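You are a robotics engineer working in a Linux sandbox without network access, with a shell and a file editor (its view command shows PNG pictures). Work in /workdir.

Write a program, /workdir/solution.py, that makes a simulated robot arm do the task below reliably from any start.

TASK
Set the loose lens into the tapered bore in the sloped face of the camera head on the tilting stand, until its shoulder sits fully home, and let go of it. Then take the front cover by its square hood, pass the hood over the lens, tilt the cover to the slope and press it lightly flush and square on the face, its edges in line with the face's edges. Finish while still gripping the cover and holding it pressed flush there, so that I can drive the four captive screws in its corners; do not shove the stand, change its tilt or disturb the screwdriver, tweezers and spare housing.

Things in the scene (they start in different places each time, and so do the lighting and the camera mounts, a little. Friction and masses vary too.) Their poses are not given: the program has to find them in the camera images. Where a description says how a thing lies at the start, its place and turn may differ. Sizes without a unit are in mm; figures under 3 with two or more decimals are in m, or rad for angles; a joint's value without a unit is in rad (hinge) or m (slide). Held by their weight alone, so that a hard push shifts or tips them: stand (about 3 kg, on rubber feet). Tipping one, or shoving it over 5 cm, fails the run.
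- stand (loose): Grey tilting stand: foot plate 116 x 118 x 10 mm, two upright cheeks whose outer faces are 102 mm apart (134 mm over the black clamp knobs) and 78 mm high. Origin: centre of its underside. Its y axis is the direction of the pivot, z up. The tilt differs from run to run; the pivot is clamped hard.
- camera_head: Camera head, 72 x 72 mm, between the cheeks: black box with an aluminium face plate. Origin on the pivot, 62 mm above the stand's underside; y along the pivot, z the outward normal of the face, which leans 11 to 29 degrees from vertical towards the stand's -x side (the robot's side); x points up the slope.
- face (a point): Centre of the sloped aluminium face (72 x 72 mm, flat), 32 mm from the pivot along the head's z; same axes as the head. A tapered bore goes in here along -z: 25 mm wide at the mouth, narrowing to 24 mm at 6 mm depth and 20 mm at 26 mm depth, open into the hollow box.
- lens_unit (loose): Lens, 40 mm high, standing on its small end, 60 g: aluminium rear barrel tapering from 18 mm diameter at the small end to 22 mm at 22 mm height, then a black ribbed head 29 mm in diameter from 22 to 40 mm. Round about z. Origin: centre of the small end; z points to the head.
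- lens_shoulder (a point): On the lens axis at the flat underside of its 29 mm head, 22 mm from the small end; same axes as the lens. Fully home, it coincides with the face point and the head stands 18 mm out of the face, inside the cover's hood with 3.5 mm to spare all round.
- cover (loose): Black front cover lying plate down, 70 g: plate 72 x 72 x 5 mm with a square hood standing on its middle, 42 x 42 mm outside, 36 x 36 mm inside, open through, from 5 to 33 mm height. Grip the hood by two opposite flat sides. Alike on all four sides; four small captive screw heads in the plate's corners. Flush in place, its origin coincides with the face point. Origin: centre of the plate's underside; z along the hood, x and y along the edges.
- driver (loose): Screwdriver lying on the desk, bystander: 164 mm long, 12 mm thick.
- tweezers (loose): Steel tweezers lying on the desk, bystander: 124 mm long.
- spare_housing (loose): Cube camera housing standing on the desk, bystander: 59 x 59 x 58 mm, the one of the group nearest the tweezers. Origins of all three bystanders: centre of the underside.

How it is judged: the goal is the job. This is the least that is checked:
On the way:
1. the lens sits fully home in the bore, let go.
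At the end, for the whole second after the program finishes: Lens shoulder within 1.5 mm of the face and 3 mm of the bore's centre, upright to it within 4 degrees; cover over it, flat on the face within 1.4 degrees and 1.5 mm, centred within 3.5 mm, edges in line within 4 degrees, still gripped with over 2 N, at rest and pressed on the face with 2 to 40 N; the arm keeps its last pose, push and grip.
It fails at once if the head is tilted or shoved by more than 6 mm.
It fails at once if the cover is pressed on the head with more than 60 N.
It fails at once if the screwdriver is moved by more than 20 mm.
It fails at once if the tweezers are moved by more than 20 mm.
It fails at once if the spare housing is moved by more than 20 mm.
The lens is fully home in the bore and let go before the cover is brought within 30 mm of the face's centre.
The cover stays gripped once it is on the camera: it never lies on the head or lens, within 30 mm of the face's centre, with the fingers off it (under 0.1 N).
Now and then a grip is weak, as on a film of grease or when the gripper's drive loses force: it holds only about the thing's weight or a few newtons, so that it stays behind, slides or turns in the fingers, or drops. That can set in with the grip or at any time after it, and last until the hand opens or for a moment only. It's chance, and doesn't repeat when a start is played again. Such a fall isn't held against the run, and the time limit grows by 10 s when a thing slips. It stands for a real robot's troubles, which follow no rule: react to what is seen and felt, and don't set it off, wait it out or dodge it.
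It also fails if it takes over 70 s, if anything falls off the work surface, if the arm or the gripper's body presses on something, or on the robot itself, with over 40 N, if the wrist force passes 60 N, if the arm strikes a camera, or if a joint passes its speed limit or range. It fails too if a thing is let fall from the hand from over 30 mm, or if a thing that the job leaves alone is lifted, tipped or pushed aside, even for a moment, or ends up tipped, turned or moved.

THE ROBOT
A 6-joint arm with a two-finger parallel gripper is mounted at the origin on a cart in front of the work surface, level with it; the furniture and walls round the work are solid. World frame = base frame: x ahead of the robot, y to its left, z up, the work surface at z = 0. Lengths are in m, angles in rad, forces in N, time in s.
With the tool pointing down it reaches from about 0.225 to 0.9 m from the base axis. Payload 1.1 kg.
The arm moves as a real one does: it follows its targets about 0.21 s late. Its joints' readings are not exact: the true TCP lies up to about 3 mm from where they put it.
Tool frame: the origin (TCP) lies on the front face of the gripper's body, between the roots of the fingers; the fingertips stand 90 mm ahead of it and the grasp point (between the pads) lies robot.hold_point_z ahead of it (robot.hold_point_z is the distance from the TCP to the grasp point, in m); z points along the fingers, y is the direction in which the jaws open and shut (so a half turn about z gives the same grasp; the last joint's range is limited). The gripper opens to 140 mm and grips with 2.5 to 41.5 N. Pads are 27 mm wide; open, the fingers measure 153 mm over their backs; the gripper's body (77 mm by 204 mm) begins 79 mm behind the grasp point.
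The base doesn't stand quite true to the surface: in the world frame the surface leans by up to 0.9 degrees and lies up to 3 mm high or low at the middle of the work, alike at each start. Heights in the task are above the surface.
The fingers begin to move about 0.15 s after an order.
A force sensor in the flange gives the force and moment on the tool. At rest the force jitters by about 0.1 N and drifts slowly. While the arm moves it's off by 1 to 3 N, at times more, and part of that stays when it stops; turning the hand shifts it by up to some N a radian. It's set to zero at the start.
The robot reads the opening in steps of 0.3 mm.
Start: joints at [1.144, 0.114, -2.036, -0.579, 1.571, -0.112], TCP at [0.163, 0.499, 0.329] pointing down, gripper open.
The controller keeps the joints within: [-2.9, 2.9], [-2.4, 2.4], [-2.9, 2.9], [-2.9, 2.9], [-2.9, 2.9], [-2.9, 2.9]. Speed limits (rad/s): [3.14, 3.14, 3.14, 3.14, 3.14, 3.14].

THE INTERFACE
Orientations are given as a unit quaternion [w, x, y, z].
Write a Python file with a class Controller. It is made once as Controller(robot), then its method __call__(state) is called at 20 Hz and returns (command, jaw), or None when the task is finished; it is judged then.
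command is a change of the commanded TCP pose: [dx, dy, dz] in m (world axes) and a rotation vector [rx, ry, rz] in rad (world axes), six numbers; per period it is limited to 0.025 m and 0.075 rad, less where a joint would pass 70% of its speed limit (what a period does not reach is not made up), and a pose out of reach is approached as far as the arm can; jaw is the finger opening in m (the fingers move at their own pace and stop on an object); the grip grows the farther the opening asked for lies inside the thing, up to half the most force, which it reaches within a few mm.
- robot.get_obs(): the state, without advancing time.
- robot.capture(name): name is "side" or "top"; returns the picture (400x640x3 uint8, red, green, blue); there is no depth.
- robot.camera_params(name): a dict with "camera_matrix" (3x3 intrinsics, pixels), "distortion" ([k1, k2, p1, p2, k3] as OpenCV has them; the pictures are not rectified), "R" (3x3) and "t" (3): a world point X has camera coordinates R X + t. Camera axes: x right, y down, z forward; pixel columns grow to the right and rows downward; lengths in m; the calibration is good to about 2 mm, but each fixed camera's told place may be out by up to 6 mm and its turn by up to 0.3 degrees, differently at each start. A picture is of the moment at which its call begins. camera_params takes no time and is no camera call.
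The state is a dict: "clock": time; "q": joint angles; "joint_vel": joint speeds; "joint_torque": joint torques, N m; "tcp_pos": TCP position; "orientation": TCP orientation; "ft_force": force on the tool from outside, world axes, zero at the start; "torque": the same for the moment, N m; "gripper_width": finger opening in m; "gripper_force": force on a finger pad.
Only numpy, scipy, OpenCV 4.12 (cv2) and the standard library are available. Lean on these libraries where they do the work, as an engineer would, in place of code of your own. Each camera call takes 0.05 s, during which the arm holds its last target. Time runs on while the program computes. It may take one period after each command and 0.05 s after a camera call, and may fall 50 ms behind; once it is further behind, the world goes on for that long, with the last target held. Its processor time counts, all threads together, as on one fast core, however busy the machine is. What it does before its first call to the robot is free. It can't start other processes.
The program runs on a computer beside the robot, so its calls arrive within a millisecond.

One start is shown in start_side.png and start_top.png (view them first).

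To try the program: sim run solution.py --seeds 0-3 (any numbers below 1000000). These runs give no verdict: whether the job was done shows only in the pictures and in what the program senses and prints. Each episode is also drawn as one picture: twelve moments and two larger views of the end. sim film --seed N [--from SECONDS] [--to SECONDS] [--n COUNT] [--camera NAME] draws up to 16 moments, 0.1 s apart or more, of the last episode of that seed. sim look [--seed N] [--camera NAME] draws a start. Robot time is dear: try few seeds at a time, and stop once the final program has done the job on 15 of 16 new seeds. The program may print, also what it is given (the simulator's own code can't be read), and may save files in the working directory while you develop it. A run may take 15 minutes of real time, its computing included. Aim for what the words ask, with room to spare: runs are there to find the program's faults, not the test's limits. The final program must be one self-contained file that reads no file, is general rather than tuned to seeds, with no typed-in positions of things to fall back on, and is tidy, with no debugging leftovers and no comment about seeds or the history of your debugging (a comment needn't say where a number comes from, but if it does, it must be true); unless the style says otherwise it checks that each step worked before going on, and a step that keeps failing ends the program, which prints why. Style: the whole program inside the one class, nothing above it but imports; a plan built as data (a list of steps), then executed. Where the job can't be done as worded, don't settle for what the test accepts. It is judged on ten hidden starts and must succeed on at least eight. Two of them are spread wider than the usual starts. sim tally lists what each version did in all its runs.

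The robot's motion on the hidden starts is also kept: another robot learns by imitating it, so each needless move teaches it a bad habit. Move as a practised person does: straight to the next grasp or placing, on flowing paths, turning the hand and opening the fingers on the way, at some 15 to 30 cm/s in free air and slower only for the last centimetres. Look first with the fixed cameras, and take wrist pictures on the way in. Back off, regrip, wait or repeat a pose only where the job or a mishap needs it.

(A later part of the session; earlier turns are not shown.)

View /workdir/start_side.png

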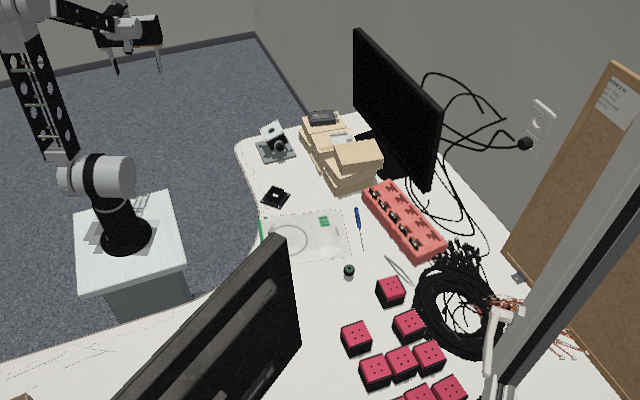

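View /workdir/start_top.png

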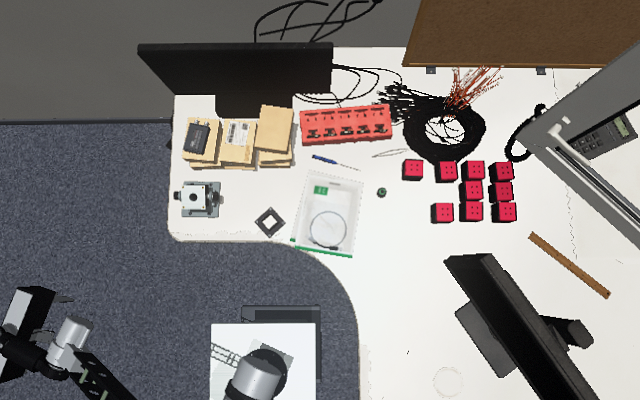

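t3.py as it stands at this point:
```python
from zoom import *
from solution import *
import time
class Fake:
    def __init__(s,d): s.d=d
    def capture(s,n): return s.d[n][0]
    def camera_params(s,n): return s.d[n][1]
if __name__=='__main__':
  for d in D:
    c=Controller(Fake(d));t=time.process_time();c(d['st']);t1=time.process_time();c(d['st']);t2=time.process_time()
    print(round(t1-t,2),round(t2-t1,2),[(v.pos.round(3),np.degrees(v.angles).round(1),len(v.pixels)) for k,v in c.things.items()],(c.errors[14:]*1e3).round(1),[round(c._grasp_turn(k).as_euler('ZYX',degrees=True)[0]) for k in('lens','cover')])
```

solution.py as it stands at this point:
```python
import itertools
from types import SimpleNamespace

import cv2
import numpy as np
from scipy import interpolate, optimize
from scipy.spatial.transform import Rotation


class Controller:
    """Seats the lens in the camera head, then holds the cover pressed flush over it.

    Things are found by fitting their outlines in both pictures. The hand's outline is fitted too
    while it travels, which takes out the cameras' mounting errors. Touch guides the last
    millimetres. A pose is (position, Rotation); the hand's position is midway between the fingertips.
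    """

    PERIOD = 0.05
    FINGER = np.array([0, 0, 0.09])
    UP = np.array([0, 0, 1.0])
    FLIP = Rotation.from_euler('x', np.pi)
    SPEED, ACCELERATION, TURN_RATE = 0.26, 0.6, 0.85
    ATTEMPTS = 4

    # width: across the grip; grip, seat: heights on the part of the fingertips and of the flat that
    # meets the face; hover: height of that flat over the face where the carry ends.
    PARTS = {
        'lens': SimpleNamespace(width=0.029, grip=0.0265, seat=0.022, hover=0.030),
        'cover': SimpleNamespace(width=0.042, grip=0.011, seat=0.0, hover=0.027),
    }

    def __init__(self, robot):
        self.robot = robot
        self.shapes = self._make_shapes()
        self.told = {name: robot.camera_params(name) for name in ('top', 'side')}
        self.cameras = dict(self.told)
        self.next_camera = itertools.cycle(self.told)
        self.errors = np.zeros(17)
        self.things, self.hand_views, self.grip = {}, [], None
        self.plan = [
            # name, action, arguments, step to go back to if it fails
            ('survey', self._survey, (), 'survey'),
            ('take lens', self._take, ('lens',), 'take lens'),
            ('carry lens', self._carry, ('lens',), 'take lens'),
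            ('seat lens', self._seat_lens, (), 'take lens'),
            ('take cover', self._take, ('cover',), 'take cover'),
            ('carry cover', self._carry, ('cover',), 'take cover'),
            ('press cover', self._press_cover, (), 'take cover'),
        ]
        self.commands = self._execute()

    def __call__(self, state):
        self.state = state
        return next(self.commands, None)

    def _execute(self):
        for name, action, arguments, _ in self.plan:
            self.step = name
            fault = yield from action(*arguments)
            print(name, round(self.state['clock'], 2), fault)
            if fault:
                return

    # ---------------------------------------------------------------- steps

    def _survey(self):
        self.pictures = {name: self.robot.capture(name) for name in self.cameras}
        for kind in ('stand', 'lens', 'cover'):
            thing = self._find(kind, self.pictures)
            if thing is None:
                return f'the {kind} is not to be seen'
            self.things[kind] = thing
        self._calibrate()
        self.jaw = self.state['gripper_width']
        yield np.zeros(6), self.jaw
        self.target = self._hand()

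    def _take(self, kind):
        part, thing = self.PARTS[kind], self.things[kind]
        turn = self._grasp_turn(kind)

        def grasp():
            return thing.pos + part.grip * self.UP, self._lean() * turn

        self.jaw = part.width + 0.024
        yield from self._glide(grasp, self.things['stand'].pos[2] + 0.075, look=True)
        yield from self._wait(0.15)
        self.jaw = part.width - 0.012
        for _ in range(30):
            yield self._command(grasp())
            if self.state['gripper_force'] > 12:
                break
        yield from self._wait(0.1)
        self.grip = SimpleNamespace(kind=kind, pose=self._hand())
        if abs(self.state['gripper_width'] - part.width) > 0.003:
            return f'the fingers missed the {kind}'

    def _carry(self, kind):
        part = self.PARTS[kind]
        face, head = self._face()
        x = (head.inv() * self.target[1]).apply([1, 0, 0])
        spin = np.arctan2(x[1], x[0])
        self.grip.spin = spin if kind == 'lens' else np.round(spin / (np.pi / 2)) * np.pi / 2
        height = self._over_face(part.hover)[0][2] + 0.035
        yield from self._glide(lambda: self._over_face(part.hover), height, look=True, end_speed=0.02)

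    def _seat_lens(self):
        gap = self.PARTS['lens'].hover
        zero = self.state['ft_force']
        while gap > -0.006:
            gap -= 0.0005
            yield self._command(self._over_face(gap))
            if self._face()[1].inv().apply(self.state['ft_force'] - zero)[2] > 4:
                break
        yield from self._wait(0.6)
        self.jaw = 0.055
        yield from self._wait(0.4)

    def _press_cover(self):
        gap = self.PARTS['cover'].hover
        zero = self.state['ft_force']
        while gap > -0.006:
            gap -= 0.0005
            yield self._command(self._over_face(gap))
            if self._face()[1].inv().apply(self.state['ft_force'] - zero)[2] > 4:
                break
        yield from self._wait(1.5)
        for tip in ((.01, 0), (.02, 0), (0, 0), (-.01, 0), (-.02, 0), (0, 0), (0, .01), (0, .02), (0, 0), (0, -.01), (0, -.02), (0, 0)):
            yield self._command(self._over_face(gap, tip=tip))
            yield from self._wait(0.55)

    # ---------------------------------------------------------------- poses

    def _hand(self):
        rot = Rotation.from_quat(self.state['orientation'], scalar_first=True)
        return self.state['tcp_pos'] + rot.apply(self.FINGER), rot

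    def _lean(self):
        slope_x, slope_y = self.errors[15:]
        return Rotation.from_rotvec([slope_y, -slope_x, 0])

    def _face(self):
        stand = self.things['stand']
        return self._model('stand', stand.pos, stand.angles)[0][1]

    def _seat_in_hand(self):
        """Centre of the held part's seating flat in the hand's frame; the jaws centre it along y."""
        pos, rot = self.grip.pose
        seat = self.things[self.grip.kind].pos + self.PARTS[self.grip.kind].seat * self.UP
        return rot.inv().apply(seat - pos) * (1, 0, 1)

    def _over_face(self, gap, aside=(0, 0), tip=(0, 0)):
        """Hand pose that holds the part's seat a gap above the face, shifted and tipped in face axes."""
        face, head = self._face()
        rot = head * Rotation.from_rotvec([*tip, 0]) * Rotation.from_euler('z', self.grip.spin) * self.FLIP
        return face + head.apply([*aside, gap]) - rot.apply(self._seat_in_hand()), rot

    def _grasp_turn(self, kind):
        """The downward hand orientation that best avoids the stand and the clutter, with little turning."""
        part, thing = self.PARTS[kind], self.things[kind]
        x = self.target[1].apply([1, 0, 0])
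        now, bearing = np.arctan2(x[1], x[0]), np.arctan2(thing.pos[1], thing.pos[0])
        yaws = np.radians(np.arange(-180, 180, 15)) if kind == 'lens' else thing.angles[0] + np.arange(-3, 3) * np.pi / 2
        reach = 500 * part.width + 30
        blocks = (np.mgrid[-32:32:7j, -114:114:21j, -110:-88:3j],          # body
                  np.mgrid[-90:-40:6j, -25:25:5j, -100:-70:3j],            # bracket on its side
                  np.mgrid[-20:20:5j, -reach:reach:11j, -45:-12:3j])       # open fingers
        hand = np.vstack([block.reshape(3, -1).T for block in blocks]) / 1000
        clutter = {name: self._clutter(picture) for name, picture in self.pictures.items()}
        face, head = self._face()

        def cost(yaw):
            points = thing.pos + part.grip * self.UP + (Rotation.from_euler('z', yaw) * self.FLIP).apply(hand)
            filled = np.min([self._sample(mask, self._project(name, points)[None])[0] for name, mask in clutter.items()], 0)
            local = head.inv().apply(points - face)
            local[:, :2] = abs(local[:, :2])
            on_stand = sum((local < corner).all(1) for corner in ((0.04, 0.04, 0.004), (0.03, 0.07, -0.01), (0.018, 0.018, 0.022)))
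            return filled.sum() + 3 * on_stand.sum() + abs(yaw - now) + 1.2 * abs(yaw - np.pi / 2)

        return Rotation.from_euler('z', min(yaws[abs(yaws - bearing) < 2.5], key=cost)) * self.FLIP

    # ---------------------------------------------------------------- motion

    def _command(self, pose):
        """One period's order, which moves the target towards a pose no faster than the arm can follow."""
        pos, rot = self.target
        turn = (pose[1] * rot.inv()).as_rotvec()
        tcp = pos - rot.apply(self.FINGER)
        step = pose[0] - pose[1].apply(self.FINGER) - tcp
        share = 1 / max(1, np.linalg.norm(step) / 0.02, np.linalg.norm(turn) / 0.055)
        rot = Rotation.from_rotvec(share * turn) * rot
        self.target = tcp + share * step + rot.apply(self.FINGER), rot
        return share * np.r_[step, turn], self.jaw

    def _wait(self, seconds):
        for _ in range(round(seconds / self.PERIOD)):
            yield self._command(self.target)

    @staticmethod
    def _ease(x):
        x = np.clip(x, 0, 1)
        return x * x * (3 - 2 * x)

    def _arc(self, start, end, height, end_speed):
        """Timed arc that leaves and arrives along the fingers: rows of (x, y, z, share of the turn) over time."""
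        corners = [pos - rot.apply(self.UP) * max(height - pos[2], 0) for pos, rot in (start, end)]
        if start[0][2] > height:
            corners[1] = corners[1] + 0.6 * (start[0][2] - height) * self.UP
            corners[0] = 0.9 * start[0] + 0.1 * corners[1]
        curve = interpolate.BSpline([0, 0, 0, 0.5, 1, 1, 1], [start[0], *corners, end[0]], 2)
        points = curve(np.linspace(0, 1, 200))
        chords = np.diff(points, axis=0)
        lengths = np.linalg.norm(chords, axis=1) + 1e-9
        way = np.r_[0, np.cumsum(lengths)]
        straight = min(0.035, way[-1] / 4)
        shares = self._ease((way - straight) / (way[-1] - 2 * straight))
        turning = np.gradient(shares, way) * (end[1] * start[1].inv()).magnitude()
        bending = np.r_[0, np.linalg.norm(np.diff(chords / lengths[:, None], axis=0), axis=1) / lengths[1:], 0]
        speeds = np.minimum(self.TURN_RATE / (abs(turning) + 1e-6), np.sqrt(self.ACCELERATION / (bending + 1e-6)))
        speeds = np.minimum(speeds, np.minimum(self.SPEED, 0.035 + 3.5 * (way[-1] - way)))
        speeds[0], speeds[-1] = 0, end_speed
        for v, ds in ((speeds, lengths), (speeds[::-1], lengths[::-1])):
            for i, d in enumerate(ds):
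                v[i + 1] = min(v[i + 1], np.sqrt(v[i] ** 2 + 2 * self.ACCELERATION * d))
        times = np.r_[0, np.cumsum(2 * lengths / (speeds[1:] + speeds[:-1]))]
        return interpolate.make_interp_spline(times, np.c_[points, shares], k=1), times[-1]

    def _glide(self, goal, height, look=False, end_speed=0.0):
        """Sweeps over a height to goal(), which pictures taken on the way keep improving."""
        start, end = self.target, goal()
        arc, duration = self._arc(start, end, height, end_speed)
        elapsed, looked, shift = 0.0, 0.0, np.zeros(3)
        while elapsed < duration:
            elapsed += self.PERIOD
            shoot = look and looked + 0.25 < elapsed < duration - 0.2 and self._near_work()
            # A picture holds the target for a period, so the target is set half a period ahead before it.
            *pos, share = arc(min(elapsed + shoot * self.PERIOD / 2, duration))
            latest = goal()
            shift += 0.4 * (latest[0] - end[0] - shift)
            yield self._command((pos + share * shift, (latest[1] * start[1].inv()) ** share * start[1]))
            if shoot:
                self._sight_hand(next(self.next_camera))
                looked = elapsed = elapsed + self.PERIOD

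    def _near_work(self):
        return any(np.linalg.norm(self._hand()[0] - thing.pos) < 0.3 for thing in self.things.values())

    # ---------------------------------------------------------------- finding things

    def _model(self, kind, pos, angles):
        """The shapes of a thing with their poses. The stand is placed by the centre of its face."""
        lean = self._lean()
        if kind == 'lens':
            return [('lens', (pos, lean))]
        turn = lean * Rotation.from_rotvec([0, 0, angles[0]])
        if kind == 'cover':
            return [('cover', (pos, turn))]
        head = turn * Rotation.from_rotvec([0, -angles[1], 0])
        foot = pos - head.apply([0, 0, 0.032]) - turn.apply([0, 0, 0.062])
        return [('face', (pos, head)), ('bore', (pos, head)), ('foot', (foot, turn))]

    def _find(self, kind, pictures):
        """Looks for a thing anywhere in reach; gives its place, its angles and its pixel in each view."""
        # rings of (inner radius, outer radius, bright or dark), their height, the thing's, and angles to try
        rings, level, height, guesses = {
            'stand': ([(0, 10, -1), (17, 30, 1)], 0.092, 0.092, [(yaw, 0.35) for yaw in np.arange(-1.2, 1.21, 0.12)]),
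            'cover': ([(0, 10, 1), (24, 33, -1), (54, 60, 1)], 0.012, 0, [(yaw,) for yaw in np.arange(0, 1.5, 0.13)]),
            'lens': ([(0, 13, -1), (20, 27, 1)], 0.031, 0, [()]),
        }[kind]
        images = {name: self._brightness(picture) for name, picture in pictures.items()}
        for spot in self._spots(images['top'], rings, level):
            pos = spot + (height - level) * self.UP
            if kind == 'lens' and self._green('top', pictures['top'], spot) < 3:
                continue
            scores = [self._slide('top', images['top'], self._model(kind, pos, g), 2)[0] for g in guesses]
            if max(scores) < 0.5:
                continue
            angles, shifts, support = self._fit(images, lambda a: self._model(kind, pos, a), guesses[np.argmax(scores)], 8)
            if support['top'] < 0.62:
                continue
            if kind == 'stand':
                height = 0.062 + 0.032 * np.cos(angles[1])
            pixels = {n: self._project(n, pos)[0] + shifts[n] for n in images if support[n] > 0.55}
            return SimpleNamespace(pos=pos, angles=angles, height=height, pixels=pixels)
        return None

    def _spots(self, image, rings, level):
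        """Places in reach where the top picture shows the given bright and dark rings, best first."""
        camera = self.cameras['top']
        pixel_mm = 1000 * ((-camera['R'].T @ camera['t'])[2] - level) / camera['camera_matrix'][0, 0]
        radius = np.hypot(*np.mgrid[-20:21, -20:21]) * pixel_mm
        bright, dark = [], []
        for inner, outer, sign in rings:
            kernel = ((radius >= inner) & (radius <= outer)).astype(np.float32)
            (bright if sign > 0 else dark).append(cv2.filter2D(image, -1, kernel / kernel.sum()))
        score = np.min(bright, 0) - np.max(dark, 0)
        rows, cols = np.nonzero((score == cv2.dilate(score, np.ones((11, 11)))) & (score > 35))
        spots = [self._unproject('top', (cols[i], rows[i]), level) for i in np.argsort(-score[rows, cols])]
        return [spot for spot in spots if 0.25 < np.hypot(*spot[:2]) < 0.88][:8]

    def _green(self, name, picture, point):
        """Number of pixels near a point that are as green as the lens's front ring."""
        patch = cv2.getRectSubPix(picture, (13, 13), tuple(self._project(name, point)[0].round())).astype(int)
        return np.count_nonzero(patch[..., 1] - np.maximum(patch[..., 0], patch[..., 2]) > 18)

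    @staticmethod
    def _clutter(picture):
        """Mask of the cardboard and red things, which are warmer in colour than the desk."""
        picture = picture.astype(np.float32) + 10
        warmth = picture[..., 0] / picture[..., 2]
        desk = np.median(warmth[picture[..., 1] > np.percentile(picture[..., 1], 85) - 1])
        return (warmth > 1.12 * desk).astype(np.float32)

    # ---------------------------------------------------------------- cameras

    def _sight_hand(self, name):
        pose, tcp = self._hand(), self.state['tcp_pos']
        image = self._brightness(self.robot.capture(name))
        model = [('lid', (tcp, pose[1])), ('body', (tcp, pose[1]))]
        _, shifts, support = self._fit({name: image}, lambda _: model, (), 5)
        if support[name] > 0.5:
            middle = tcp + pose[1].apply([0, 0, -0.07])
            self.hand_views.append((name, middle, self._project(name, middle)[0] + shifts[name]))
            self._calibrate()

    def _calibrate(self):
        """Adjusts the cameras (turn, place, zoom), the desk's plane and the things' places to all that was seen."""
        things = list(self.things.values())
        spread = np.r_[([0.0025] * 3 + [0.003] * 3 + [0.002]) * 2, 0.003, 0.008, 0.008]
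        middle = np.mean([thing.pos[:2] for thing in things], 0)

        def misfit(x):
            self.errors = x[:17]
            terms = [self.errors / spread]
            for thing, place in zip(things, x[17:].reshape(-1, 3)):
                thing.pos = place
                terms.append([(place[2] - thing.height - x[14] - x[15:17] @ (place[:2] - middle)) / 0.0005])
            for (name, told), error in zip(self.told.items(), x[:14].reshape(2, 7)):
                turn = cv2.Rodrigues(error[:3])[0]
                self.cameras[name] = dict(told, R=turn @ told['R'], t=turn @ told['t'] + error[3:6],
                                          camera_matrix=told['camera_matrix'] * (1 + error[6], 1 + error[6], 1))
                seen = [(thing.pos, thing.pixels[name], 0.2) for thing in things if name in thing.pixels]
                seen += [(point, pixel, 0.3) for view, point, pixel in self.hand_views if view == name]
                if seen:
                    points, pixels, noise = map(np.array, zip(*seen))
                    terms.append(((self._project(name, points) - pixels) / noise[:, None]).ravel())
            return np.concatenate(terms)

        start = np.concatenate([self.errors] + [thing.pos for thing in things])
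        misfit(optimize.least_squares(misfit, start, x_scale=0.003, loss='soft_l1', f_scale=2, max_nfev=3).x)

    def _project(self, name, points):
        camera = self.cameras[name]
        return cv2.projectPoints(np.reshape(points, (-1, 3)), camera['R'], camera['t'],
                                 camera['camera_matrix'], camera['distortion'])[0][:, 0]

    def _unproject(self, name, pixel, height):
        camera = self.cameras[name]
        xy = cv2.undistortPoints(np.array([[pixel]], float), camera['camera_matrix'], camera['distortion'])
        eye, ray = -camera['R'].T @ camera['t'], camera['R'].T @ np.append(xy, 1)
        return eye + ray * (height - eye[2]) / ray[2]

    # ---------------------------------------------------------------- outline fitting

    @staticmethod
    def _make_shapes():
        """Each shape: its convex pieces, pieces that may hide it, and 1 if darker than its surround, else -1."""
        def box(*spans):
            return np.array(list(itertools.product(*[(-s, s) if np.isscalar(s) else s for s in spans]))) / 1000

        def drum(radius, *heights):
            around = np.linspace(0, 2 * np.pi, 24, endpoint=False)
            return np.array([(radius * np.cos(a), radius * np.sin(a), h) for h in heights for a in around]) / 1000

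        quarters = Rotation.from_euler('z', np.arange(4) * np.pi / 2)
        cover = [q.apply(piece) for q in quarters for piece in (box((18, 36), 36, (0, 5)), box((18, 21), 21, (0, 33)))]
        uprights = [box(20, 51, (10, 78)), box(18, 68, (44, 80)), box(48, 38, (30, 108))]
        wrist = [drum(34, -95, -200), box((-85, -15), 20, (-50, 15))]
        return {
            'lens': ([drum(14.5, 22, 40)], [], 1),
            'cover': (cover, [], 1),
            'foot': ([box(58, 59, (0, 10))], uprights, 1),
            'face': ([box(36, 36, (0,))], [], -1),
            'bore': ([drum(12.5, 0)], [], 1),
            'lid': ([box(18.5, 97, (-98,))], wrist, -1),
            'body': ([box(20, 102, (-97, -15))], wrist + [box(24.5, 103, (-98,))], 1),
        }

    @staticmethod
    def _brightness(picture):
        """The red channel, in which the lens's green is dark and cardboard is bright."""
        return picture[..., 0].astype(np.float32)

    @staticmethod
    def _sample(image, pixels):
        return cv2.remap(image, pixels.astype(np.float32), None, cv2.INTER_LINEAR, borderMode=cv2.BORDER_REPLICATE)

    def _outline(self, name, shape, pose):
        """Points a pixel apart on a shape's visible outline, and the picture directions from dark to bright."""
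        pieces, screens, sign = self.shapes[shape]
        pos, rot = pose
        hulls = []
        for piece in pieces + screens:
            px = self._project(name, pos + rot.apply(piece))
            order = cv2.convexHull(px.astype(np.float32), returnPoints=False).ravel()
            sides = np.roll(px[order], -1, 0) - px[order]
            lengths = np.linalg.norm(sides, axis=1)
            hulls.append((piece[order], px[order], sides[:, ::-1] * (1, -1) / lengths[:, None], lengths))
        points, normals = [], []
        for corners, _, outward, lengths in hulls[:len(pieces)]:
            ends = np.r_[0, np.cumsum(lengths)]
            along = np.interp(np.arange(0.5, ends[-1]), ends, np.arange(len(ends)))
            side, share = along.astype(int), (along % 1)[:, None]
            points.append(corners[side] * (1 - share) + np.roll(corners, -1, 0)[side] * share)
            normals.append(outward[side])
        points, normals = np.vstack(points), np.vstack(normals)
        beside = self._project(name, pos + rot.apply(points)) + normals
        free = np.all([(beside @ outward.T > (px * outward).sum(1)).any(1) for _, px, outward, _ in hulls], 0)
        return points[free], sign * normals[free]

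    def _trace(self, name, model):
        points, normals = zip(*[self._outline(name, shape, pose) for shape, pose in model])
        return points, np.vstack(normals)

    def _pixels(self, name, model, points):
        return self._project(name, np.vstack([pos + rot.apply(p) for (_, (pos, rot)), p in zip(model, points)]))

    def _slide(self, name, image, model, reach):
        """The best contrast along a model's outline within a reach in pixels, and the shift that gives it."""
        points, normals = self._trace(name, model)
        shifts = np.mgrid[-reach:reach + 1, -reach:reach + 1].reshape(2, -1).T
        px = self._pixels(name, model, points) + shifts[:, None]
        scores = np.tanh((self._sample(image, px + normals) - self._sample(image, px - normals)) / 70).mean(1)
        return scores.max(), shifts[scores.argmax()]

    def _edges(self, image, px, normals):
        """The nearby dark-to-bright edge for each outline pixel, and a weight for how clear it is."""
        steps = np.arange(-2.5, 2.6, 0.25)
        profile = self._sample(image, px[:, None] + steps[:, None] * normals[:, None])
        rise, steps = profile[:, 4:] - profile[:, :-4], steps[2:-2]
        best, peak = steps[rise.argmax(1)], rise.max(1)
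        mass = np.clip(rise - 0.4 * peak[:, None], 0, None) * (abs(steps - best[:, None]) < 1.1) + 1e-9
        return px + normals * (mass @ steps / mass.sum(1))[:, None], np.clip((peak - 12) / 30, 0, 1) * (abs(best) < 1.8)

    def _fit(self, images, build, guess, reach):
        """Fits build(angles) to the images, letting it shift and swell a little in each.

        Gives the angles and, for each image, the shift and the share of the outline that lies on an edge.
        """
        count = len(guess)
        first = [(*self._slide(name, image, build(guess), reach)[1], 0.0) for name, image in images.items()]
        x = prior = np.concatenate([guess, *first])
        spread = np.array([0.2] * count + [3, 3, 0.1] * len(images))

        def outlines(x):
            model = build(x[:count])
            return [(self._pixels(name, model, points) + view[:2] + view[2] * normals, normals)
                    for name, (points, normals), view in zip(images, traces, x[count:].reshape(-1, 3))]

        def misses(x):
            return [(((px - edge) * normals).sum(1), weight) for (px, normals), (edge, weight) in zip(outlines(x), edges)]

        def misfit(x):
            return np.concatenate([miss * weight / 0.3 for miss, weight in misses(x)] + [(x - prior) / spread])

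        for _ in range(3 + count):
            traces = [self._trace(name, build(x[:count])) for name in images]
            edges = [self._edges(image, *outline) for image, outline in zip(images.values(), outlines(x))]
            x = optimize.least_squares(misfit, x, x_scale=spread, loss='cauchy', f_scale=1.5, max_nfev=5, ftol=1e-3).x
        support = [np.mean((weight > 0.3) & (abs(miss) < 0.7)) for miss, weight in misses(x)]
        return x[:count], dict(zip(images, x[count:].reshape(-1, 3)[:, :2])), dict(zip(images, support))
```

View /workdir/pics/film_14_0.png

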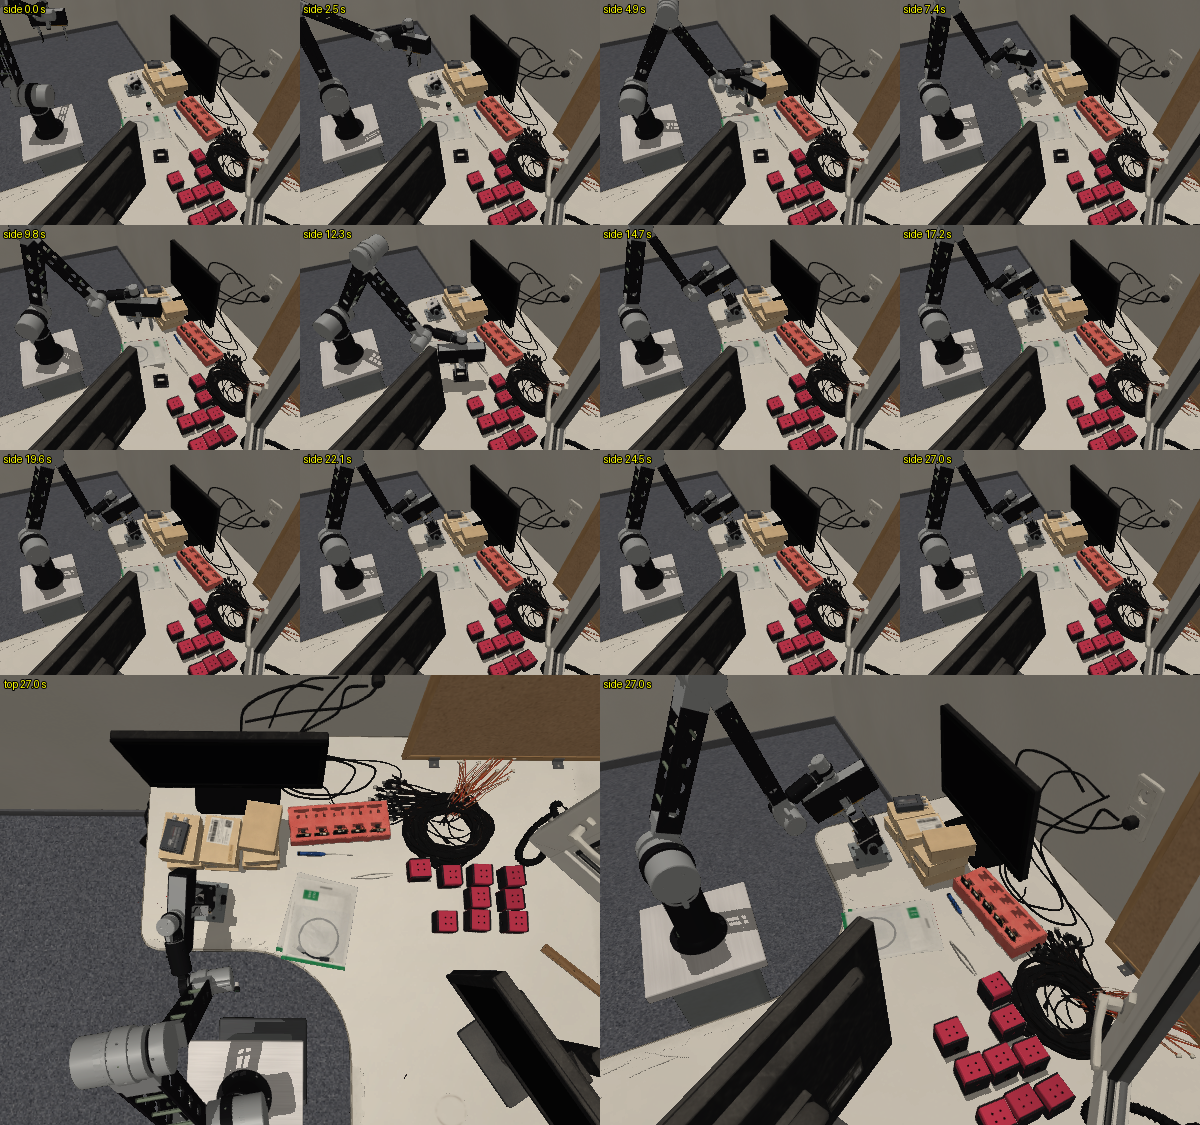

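```bash
cd /workdir; python3 - <<'E'
s=open('solution.py').read()
s=s.replace("misfit(optimize.least_squares(misfit, start, x_scale=0.003, loss='soft_l1', f_scale=2, max_nfev=3).x)","misfit(self._improve(misfit, start, 3.0))")
s=s.replace("x = optimize.least_squares(misfit, x, x_scale=spread, loss='cauchy', f_scale=1.5, max_nfev=5, ftol=1e-3).x","x = self._improve(misfit, x, 1.5)")
s=s.replace('''    def _project(self''','''    @staticmethod
    def _improve(misfit, x, outlier):
        """One Gauss-Newton step on a nearly linear misfit, with little weight on terms beyond the outlier size."""
        terms, slopes = misfit(x), optimize.approx_fprime(x, misfit, 1e-6)
        weights = np.ones(len(terms))
        for _ in range(6):
            step = np.linalg.lstsq(slopes * weights[:, None], -terms * weights, rcond=None)[0]
            weights = 1 / np.hypot(1, (terms + slopes @ step) / outlier)
        return x + step

    def _project(self''')
open('solution.py','w').write(s)
E
python3 t3.py | sed 's/array//g' | grep -v survey
cat > replay.py <<'E'
from solution import *
import pickle,sys,time,glob
np.set_printoptions(suppress=True,linewidth=200)
class Fake:
    def __init__(s,d): s.d=d; s.im={n:im for n,_,im,_ in d['shots'][:2]}
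    def capture(s,n): return s.im[n]
    def camera_params(s,n): return s.d['told'][n]
def load(k):
    d=pickle.load(open(f'data/r_{k}.pkl','rb'));r=Fake(d);c=Controller(r);c(d['log'][0]['st']);return d,r,c
if __name__=='__main__':
  d,r,c=load(sys.argv[1])
  for n,st,im,step in d['shots'][2:]:
    r.im[n]=im;c.state=st;k=len(c.hand_views);t=time.process_time();c._sight_hand(n)
    print(round(st['clock'],2),n,len(c.hand_views)-k,*[(v.pos*1e3).round(1) for v in c.things.values()],(c.errors[14:]*1e3).round(1),round(time.process_time()-t,3))
  print((c.errors*1e3).round(1))
  for n,p,px in sorted(c.hand_views,key=lambda v:v[0]): print(n,p.round(3),(px-c._project(n,p)[0]).round(2))
  for k,v in c.things.items(): print(k,[(px-c._project(n,v.pos)[0]).round(2) for n,px in v.pixels.items()])
E
python3 replay.py 148946
cat > dims.py <<'E'
from replay import *
# per-edge residual fit of hand dimensions, with a free shift per picture
rows=[];rhs=[];N=0;meta=[]
for key in sys.argv[1:]:
  d,r,c=load(key);c.cameras=d['cams']
  for n,st,im,step in d['shots'][2:]:
    c.state=st;R=c._hand()[1];pose=(st['tcp_pos'],R);I=c._brightness(im)
    _,sh,su=c._fit({n:I},lambda _:[('lid',pose),('body',pose)],(),5)
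    if su[n]<.5: continue
    for si,shape in enumerate(('lid','body')):
        P,nr=c._outline(n,shape,pose);B=c.shapes[shape][0][0];lo,hi=B.min(0),B.max(0)
        if not len(P): continue
        px=c._project(n,pose[0]+R.apply(P));e,w=c._edges(I,px+sh[n],nr)
        J=np.zeros((len(P),13));J[:,12]=1
        for a in range(3):
            g=((c._project(n,pose[0]+R.apply(P+np.eye(3)[a]*1e-3))-px)*nr).sum(1)
            u=(P[:,a]-lo[a])/max(hi[a]-lo[a],1e-3)
            J[:,si*6+a*2]=g*(1-u);J[:,si*6+a*2+1]=g*u
        rows.append((J,nr,N,w,((e-px-sh[n])*nr).sum(1)))
    N+=1
S=np.zeros((13,11))
S[0,0]=-1;S[1,0]=1;S[2,1]=-1;S[3,1]=1;S[6,2]=-1;S[7,2]=1;S[8,3]=-1;S[9,3]=1;S[10,4]=1;S[11,5]=1;S[12,6]=1;S[6,7]=S[7,7]=1;S[8,8]=S[9,8]=1
A=[]
for J,nr,i,w,y in rows:
    Z=np.zeros((len(J),2*N));Z[:,2*i:2*i+2]=nr;A.append(np.c_[J@S,Z])
A=np.vstack(A);w0=np.concatenate([r[3] for r in rows]);y=np.concatenate([r[4] for r in rows]);w=w0
for _ in range(6):
    x=np.linalg.lstsq((A*(w*w)[:,None]).T@A,A.T@(y*w*w))[0];w=w0/np.hypot(1,(A@x-y)/.4)
print(dict(zip('lidx lidy bodx body bodz0 bodz1 swell offx offy'.split(),x[:9].round(2))),np.median(abs(A@x-y)[w0>.5]))
E
python3 dims.py 148946
```

```text
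0.25 0.02 [(([0.53 , 0.127, 0.091]), ([-5.4, 23.5]), 2), (([ 0.557, -0.066, -0.   ]), ([], dtype=float64), 2), (([ 0.485, -0.398, -0.001]), ([71.]), 2)] [-0.4  2.   2.2] [30, 71]
0.25 0.02 [(([0.521, 0.174, 0.093]), ([-2.8, 20.8]), 2), (([ 0.618, -0.269,  0.   ]), ([], dtype=float64), 2), (([ 0.562, -0.053,  0.001]), ([77.4]), 2)] [ 0.7 -0.3  0.9] [15, -13]
0.25 0.02 [(([0.504, 0.145, 0.093]), ([21.4, 16.6]), 2), (([ 0.455, -0.467, -0.005]), ([], dtype=float64), 2), (([ 0.504, -0.004, -0.001]), ([79.6]), 2)] [-1.8  1.   8.2] [60, -10]
0.22 0.02 [(([0.528, 0.11 , 0.093]), ([10.9, 12.6]), 2), (([ 0.434, -0.   , -0.   ]), ([], dtype=float64), 2), (([ 0.406, -0.389,  0.   ]), ([46.4]), 2)] [-0.1 -0.7 -1.6] [90, 46]
0.22 0.02 [(([0.506, 0.137, 0.094]), ([-3.5, 19.9]), 2), (([ 0.513, -0.068, -0.   ]), ([], dtype=float64), 2), (([ 0.415, -0.377, -0.003]), ([30.3]), 2)] [-0.5  1.2  8. ] [45, 30]
0.22 0.02 [(([0.466, 0.161, 0.096]), ([ 2.7, 11.3]), 2), (([ 0.571, -0.075,  0.001]), ([], dtype=float64), 2), (([ 0.576, -0.396, -0.002]), ([14.6]), 2)] [ 0.5 -2.   6.8] [15, 105]
0.22 0.02 [(([0.494, 0.182, 0.092]), ([ 5.5, 26.2]), 2), (([ 0.418, -0.442,  0.   ]), ([], dtype=float64), 2), (([ 0.471, -0.028,  0.001]), ([25.5]), 2)] [0.6 0.2 1.5] [90, 115]
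0.22 0.02 [(([0.53 , 0.128, 0.094]), ([ 0.9, 17.1]), 2), (([ 0.486, -0.465, -0.003]), ([], dtype=float64), 2), (([ 0.473, -0.003,  0.001]), ([60.2]), 2)] [-0.1 -1.1  7.3] [15, 60]
0.22 0.02 [(([0.479, 0.213, 0.091]), ([17., 25.]), 2), (([ 0.467, -0.043, -0.001]), ([], dtype=float64), 2), (([ 0.458, -0.414, -0.002]), ([65.4]), 2)] [-0.9  0.1  2.9] [90, 65]
0.22 0.02 [(([0.498, 0.173, 0.094]), ([-1.3, 18.5]), 2), (([0.553, 0.054, 0.001]), ([], dtype=float64), 2), (([ 0.441, -0.377, -0.001]), ([67.2]), 2)] [ 0.7 -0.   4.5] [0, 67]
0.22 0.02 [(([0.493, 0.208, 0.093]), ([16.4, 23.3]), 2), (([ 0.455, -0.367, -0.003]), ([], dtype=float64), 2), (([0.486, 0.059, 0.001]), ([69.]), 2)] [-0.2  0.6  8.3] [90, 69]
0.22 0.02 [(([0.517, 0.231, 0.095]), ([-4.2, 11.6]), 2), (([0.478, 0.049, 0.001]), ([], dtype=float64), 2), (([ 0.386, -0.474, -0.001]), ([34.2]), 2)] [0.6 0.8 4.4] [90, -56]
1.79 top 1 [526.6 124.3  91.6] [554.1 -68.3   0.4] [ 482.2 -400.4   -0.3] [0.1 2.  1. ] 0.014
2.09 side 1 [525.9 124.5  90.7] [553.4 -68.2  -0.5] [ 481.6 -400.3   -1.2] [-0.8  2.   1.1] 0.013
2.44 top 1 [526.2 125.5  90.3] [553.8 -67.2  -1.1] [ 482.2 -399.3   -2.1] [-1.4  2.1  1.8] 0.013
2.79 side 1 [526.1 125.4  91. ] [553.7 -67.   -0.4] [ 482.2 -398.9   -1.4] [-0.7  2.2  2. ] 0.013
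3.14 top 1 [526.5 126.3  90.6] [554.5 -66.   -1. ] [ 483.4 -398.    -2.4] [-1.4  2.3  3. ] 0.014
3.49 side 1 [526.8 126.2  90.6] [554.9 -66.1  -1. ] [ 483.9 -398.1   -2.4] [-1.3  2.3  3.1] 0.013
4.89 top 1 [527.1 126.7  90.3] [555.5 -65.6  -1.3] [ 484.8 -397.8   -3. ] [-1.7  2.3  3.5] 0.014
5.24 side 1 [527.2 126.7  90.4] [555.7 -65.6  -1.3] [ 485.1 -397.8   -2.9] [-1.7  2.3  3.6] 0.014
5.54 top 1 [527.4 126.8  90.3] [555.9 -65.5  -1.4] [ 485.4 -397.8   -3. ] [-1.8  2.3  3.5] 0.014
5.84 side 1 [527.5 126.8  90.3] [556.  -65.5  -1.3] [ 485.5 -397.8   -2.9] [-1.7  2.3  3.5] 0.013
6.14 top 1 [527.4 126.5  90.6] [556.  -65.8  -1.1] [ 485.5 -397.9   -2.8] [-1.5  2.3  3.6] 0.013
8.44 side 1 [527.6 126.5  90.6] [556.  -65.8  -1.1] [ 485.5 -397.9   -2.6] [-1.5  2.3  3.4] 0.014
8.79 top 1 [527.5 126.2  90.8] [556.  -66.   -0.9] [ 485.5 -398.1   -2.4] [-1.3  2.3  3.3] 0.016
9.09 side 1 [527.6 126.2  90.8] [556.1 -66.   -0.8] [ 485.5 -398.1   -2.3] [-1.2  2.3  3.1] 0.019
9.39 top 1 [527.6 126.1  90.9] [555.9 -66.2  -0.7] [ 485.3 -398.3   -2. ] [-1.   2.3  2.7] 0.019
9.69 side 1 [527.6 126.1  90.9] [555.9 -66.2  -0.5] [ 485.2 -398.2   -1.8] [-0.9  2.3  2.5] 0.014
9.99 top 1 [527.6 126.1  90.9] [555.8 -66.2  -0.6] [ 485.  -398.1   -1.9] [-0.9  2.3  2.6] 0.02
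10.34 side 1 [527.6 126.1  91. ] [555.7 -66.2  -0.4] [ 484.8 -398.    -1.4] [-0.7  2.2  2. ] 0.021
10.69 top 1 [527.6 126.1  91. ] [555.7 -66.   -0.5] [ 484.8 -397.8   -1.7] [-0.8  2.3  2.4] 0.019
12.04 side 1 [527.6 126.1  91. ] [555.7 -66.   -0.4] [ 484.8 -397.8   -1.6] [-0.8  2.3  2.3] 0.02
12.39 top 1 [527.6 126.1  91. ] [555.7 -66.   -0.5] [ 484.8 -397.7   -1.7] [-0.9  2.3  2.4] 0.02
12.69 side 1 [527.6 126.1  91. ] [555.7 -66.   -0.4] [ 484.7 -397.7   -1.6] [-0.8  2.3  2.3] 0.02
12.99 top 1 [527.6 126.1  91. ] [555.7 -66.   -0.5] [ 484.7 -397.6   -1.7] [-0.8  2.3  2.4] 0.02
13.29 side 1 [527.6 126.1  91. ] [555.7 -66.   -0.5] [ 484.7 -397.6   -1.7] [-0.8  2.3  2.4] 0.021
13.59 top 1 [527.6 126.2  90.9] [555.7 -65.9  -0.5] [ 484.7 -397.6   -1.7] [-0.9  2.3  2.4] 0.02
13.94 side 1 [527.6 126.2  90.9] [555.7 -65.9  -0.5] [ 484.7 -397.6   -1.7] [-0.9  2.3  2.3] 0.021
14.29 top 1 [527.8 126.3  90.8] [555.8 -65.8  -0.6] [ 484.8 -397.5   -1.8] [-1.   2.3  2.2] 0.021
[ 0.4  0.2  3.9  0.2 -4.4 -2.3  0.9  0.6 -2.4  2.5  0.1  1.2 -1.7  1.  -1.   2.3  2.2]
side [0.368 0.206 0.384] [ 0.48 -0.28]
side [0.471 0.059 0.36 ] [ 0.49 -0.02]
side [ 0.55  -0.055  0.255] [ 0.01 -0.05]
side [ 0.555 -0.059  0.25 ] [-0.05  0.02]
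side [0.482 0.049 0.311] [-0.21  0.07]
side [0.459 0.133 0.27 ] [-0.34  0.02]
side [0.446 0.011 0.309] [-0.25  0.  ]
side [ 0.46  -0.15   0.322] [-0.02  0.08]
side [ 0.481 -0.314  0.297] [0.06 0.08]
side [ 0.488 -0.395  0.176] [-0.06 -0.01]
side [ 0.484 -0.329  0.285] [0.13 0.07]
side [ 0.466 -0.176  0.32 ] [ 0.1 -0. ]
side [ 0.447 -0.006  0.311] [-0.14 -0.07]
top [0.324 0.269 0.388] [-0.26 -0.35]
top [0.42  0.132 0.378] [ 0.08 -0.3 ]
top [ 0.518 -0.008  0.323] [ 0.28 -0.03]
top [ 0.559 -0.067  0.192] [0.27 0.26]
top [ 0.525 -0.02   0.303] [0.26 0.37]
top [0.457 0.111 0.297] [-0.56  0.01]
top [0.448 0.087 0.296] [-0.58  0.02]
top [ 0.45  -0.07   0.317] [-0.35 -0.09]
top [ 0.471 -0.228  0.319] [-0.13 -0.18]
top [ 0.487 -0.377  0.238] [ 0.01 -0.11]
top [ 0.487 -0.381  0.232] [-0.02 -0.07]
top [ 0.476 -0.255  0.312] [ 0.05 -0.14]
top [ 0.455 -0.097  0.317] [0.55 0.34]
top [0.446 0.081 0.299] [0.28 0.54]
stand [array([-0.03, -0.11]), array([-0.09,  0.12])]
lens [array([0.09, 0.09]), array([ 0.04, -0.17])]
cover [array([-0.05, -0.04]), array([-0.01,  0.06])]
{'lidx': np.float64(1.18), 'lidy': np.float64(-0.24), 'bodx': np.float64(0.74), 'body': np.float64(-0.48), 'bodz0': np.float64(-2.52), 'bodz1': np.float64(-1.98), 'swell': np.float64(0.04), 'offx': np.float64(-0.36), 'offy': np.float64(0.02)} 0.20139351899145336
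```

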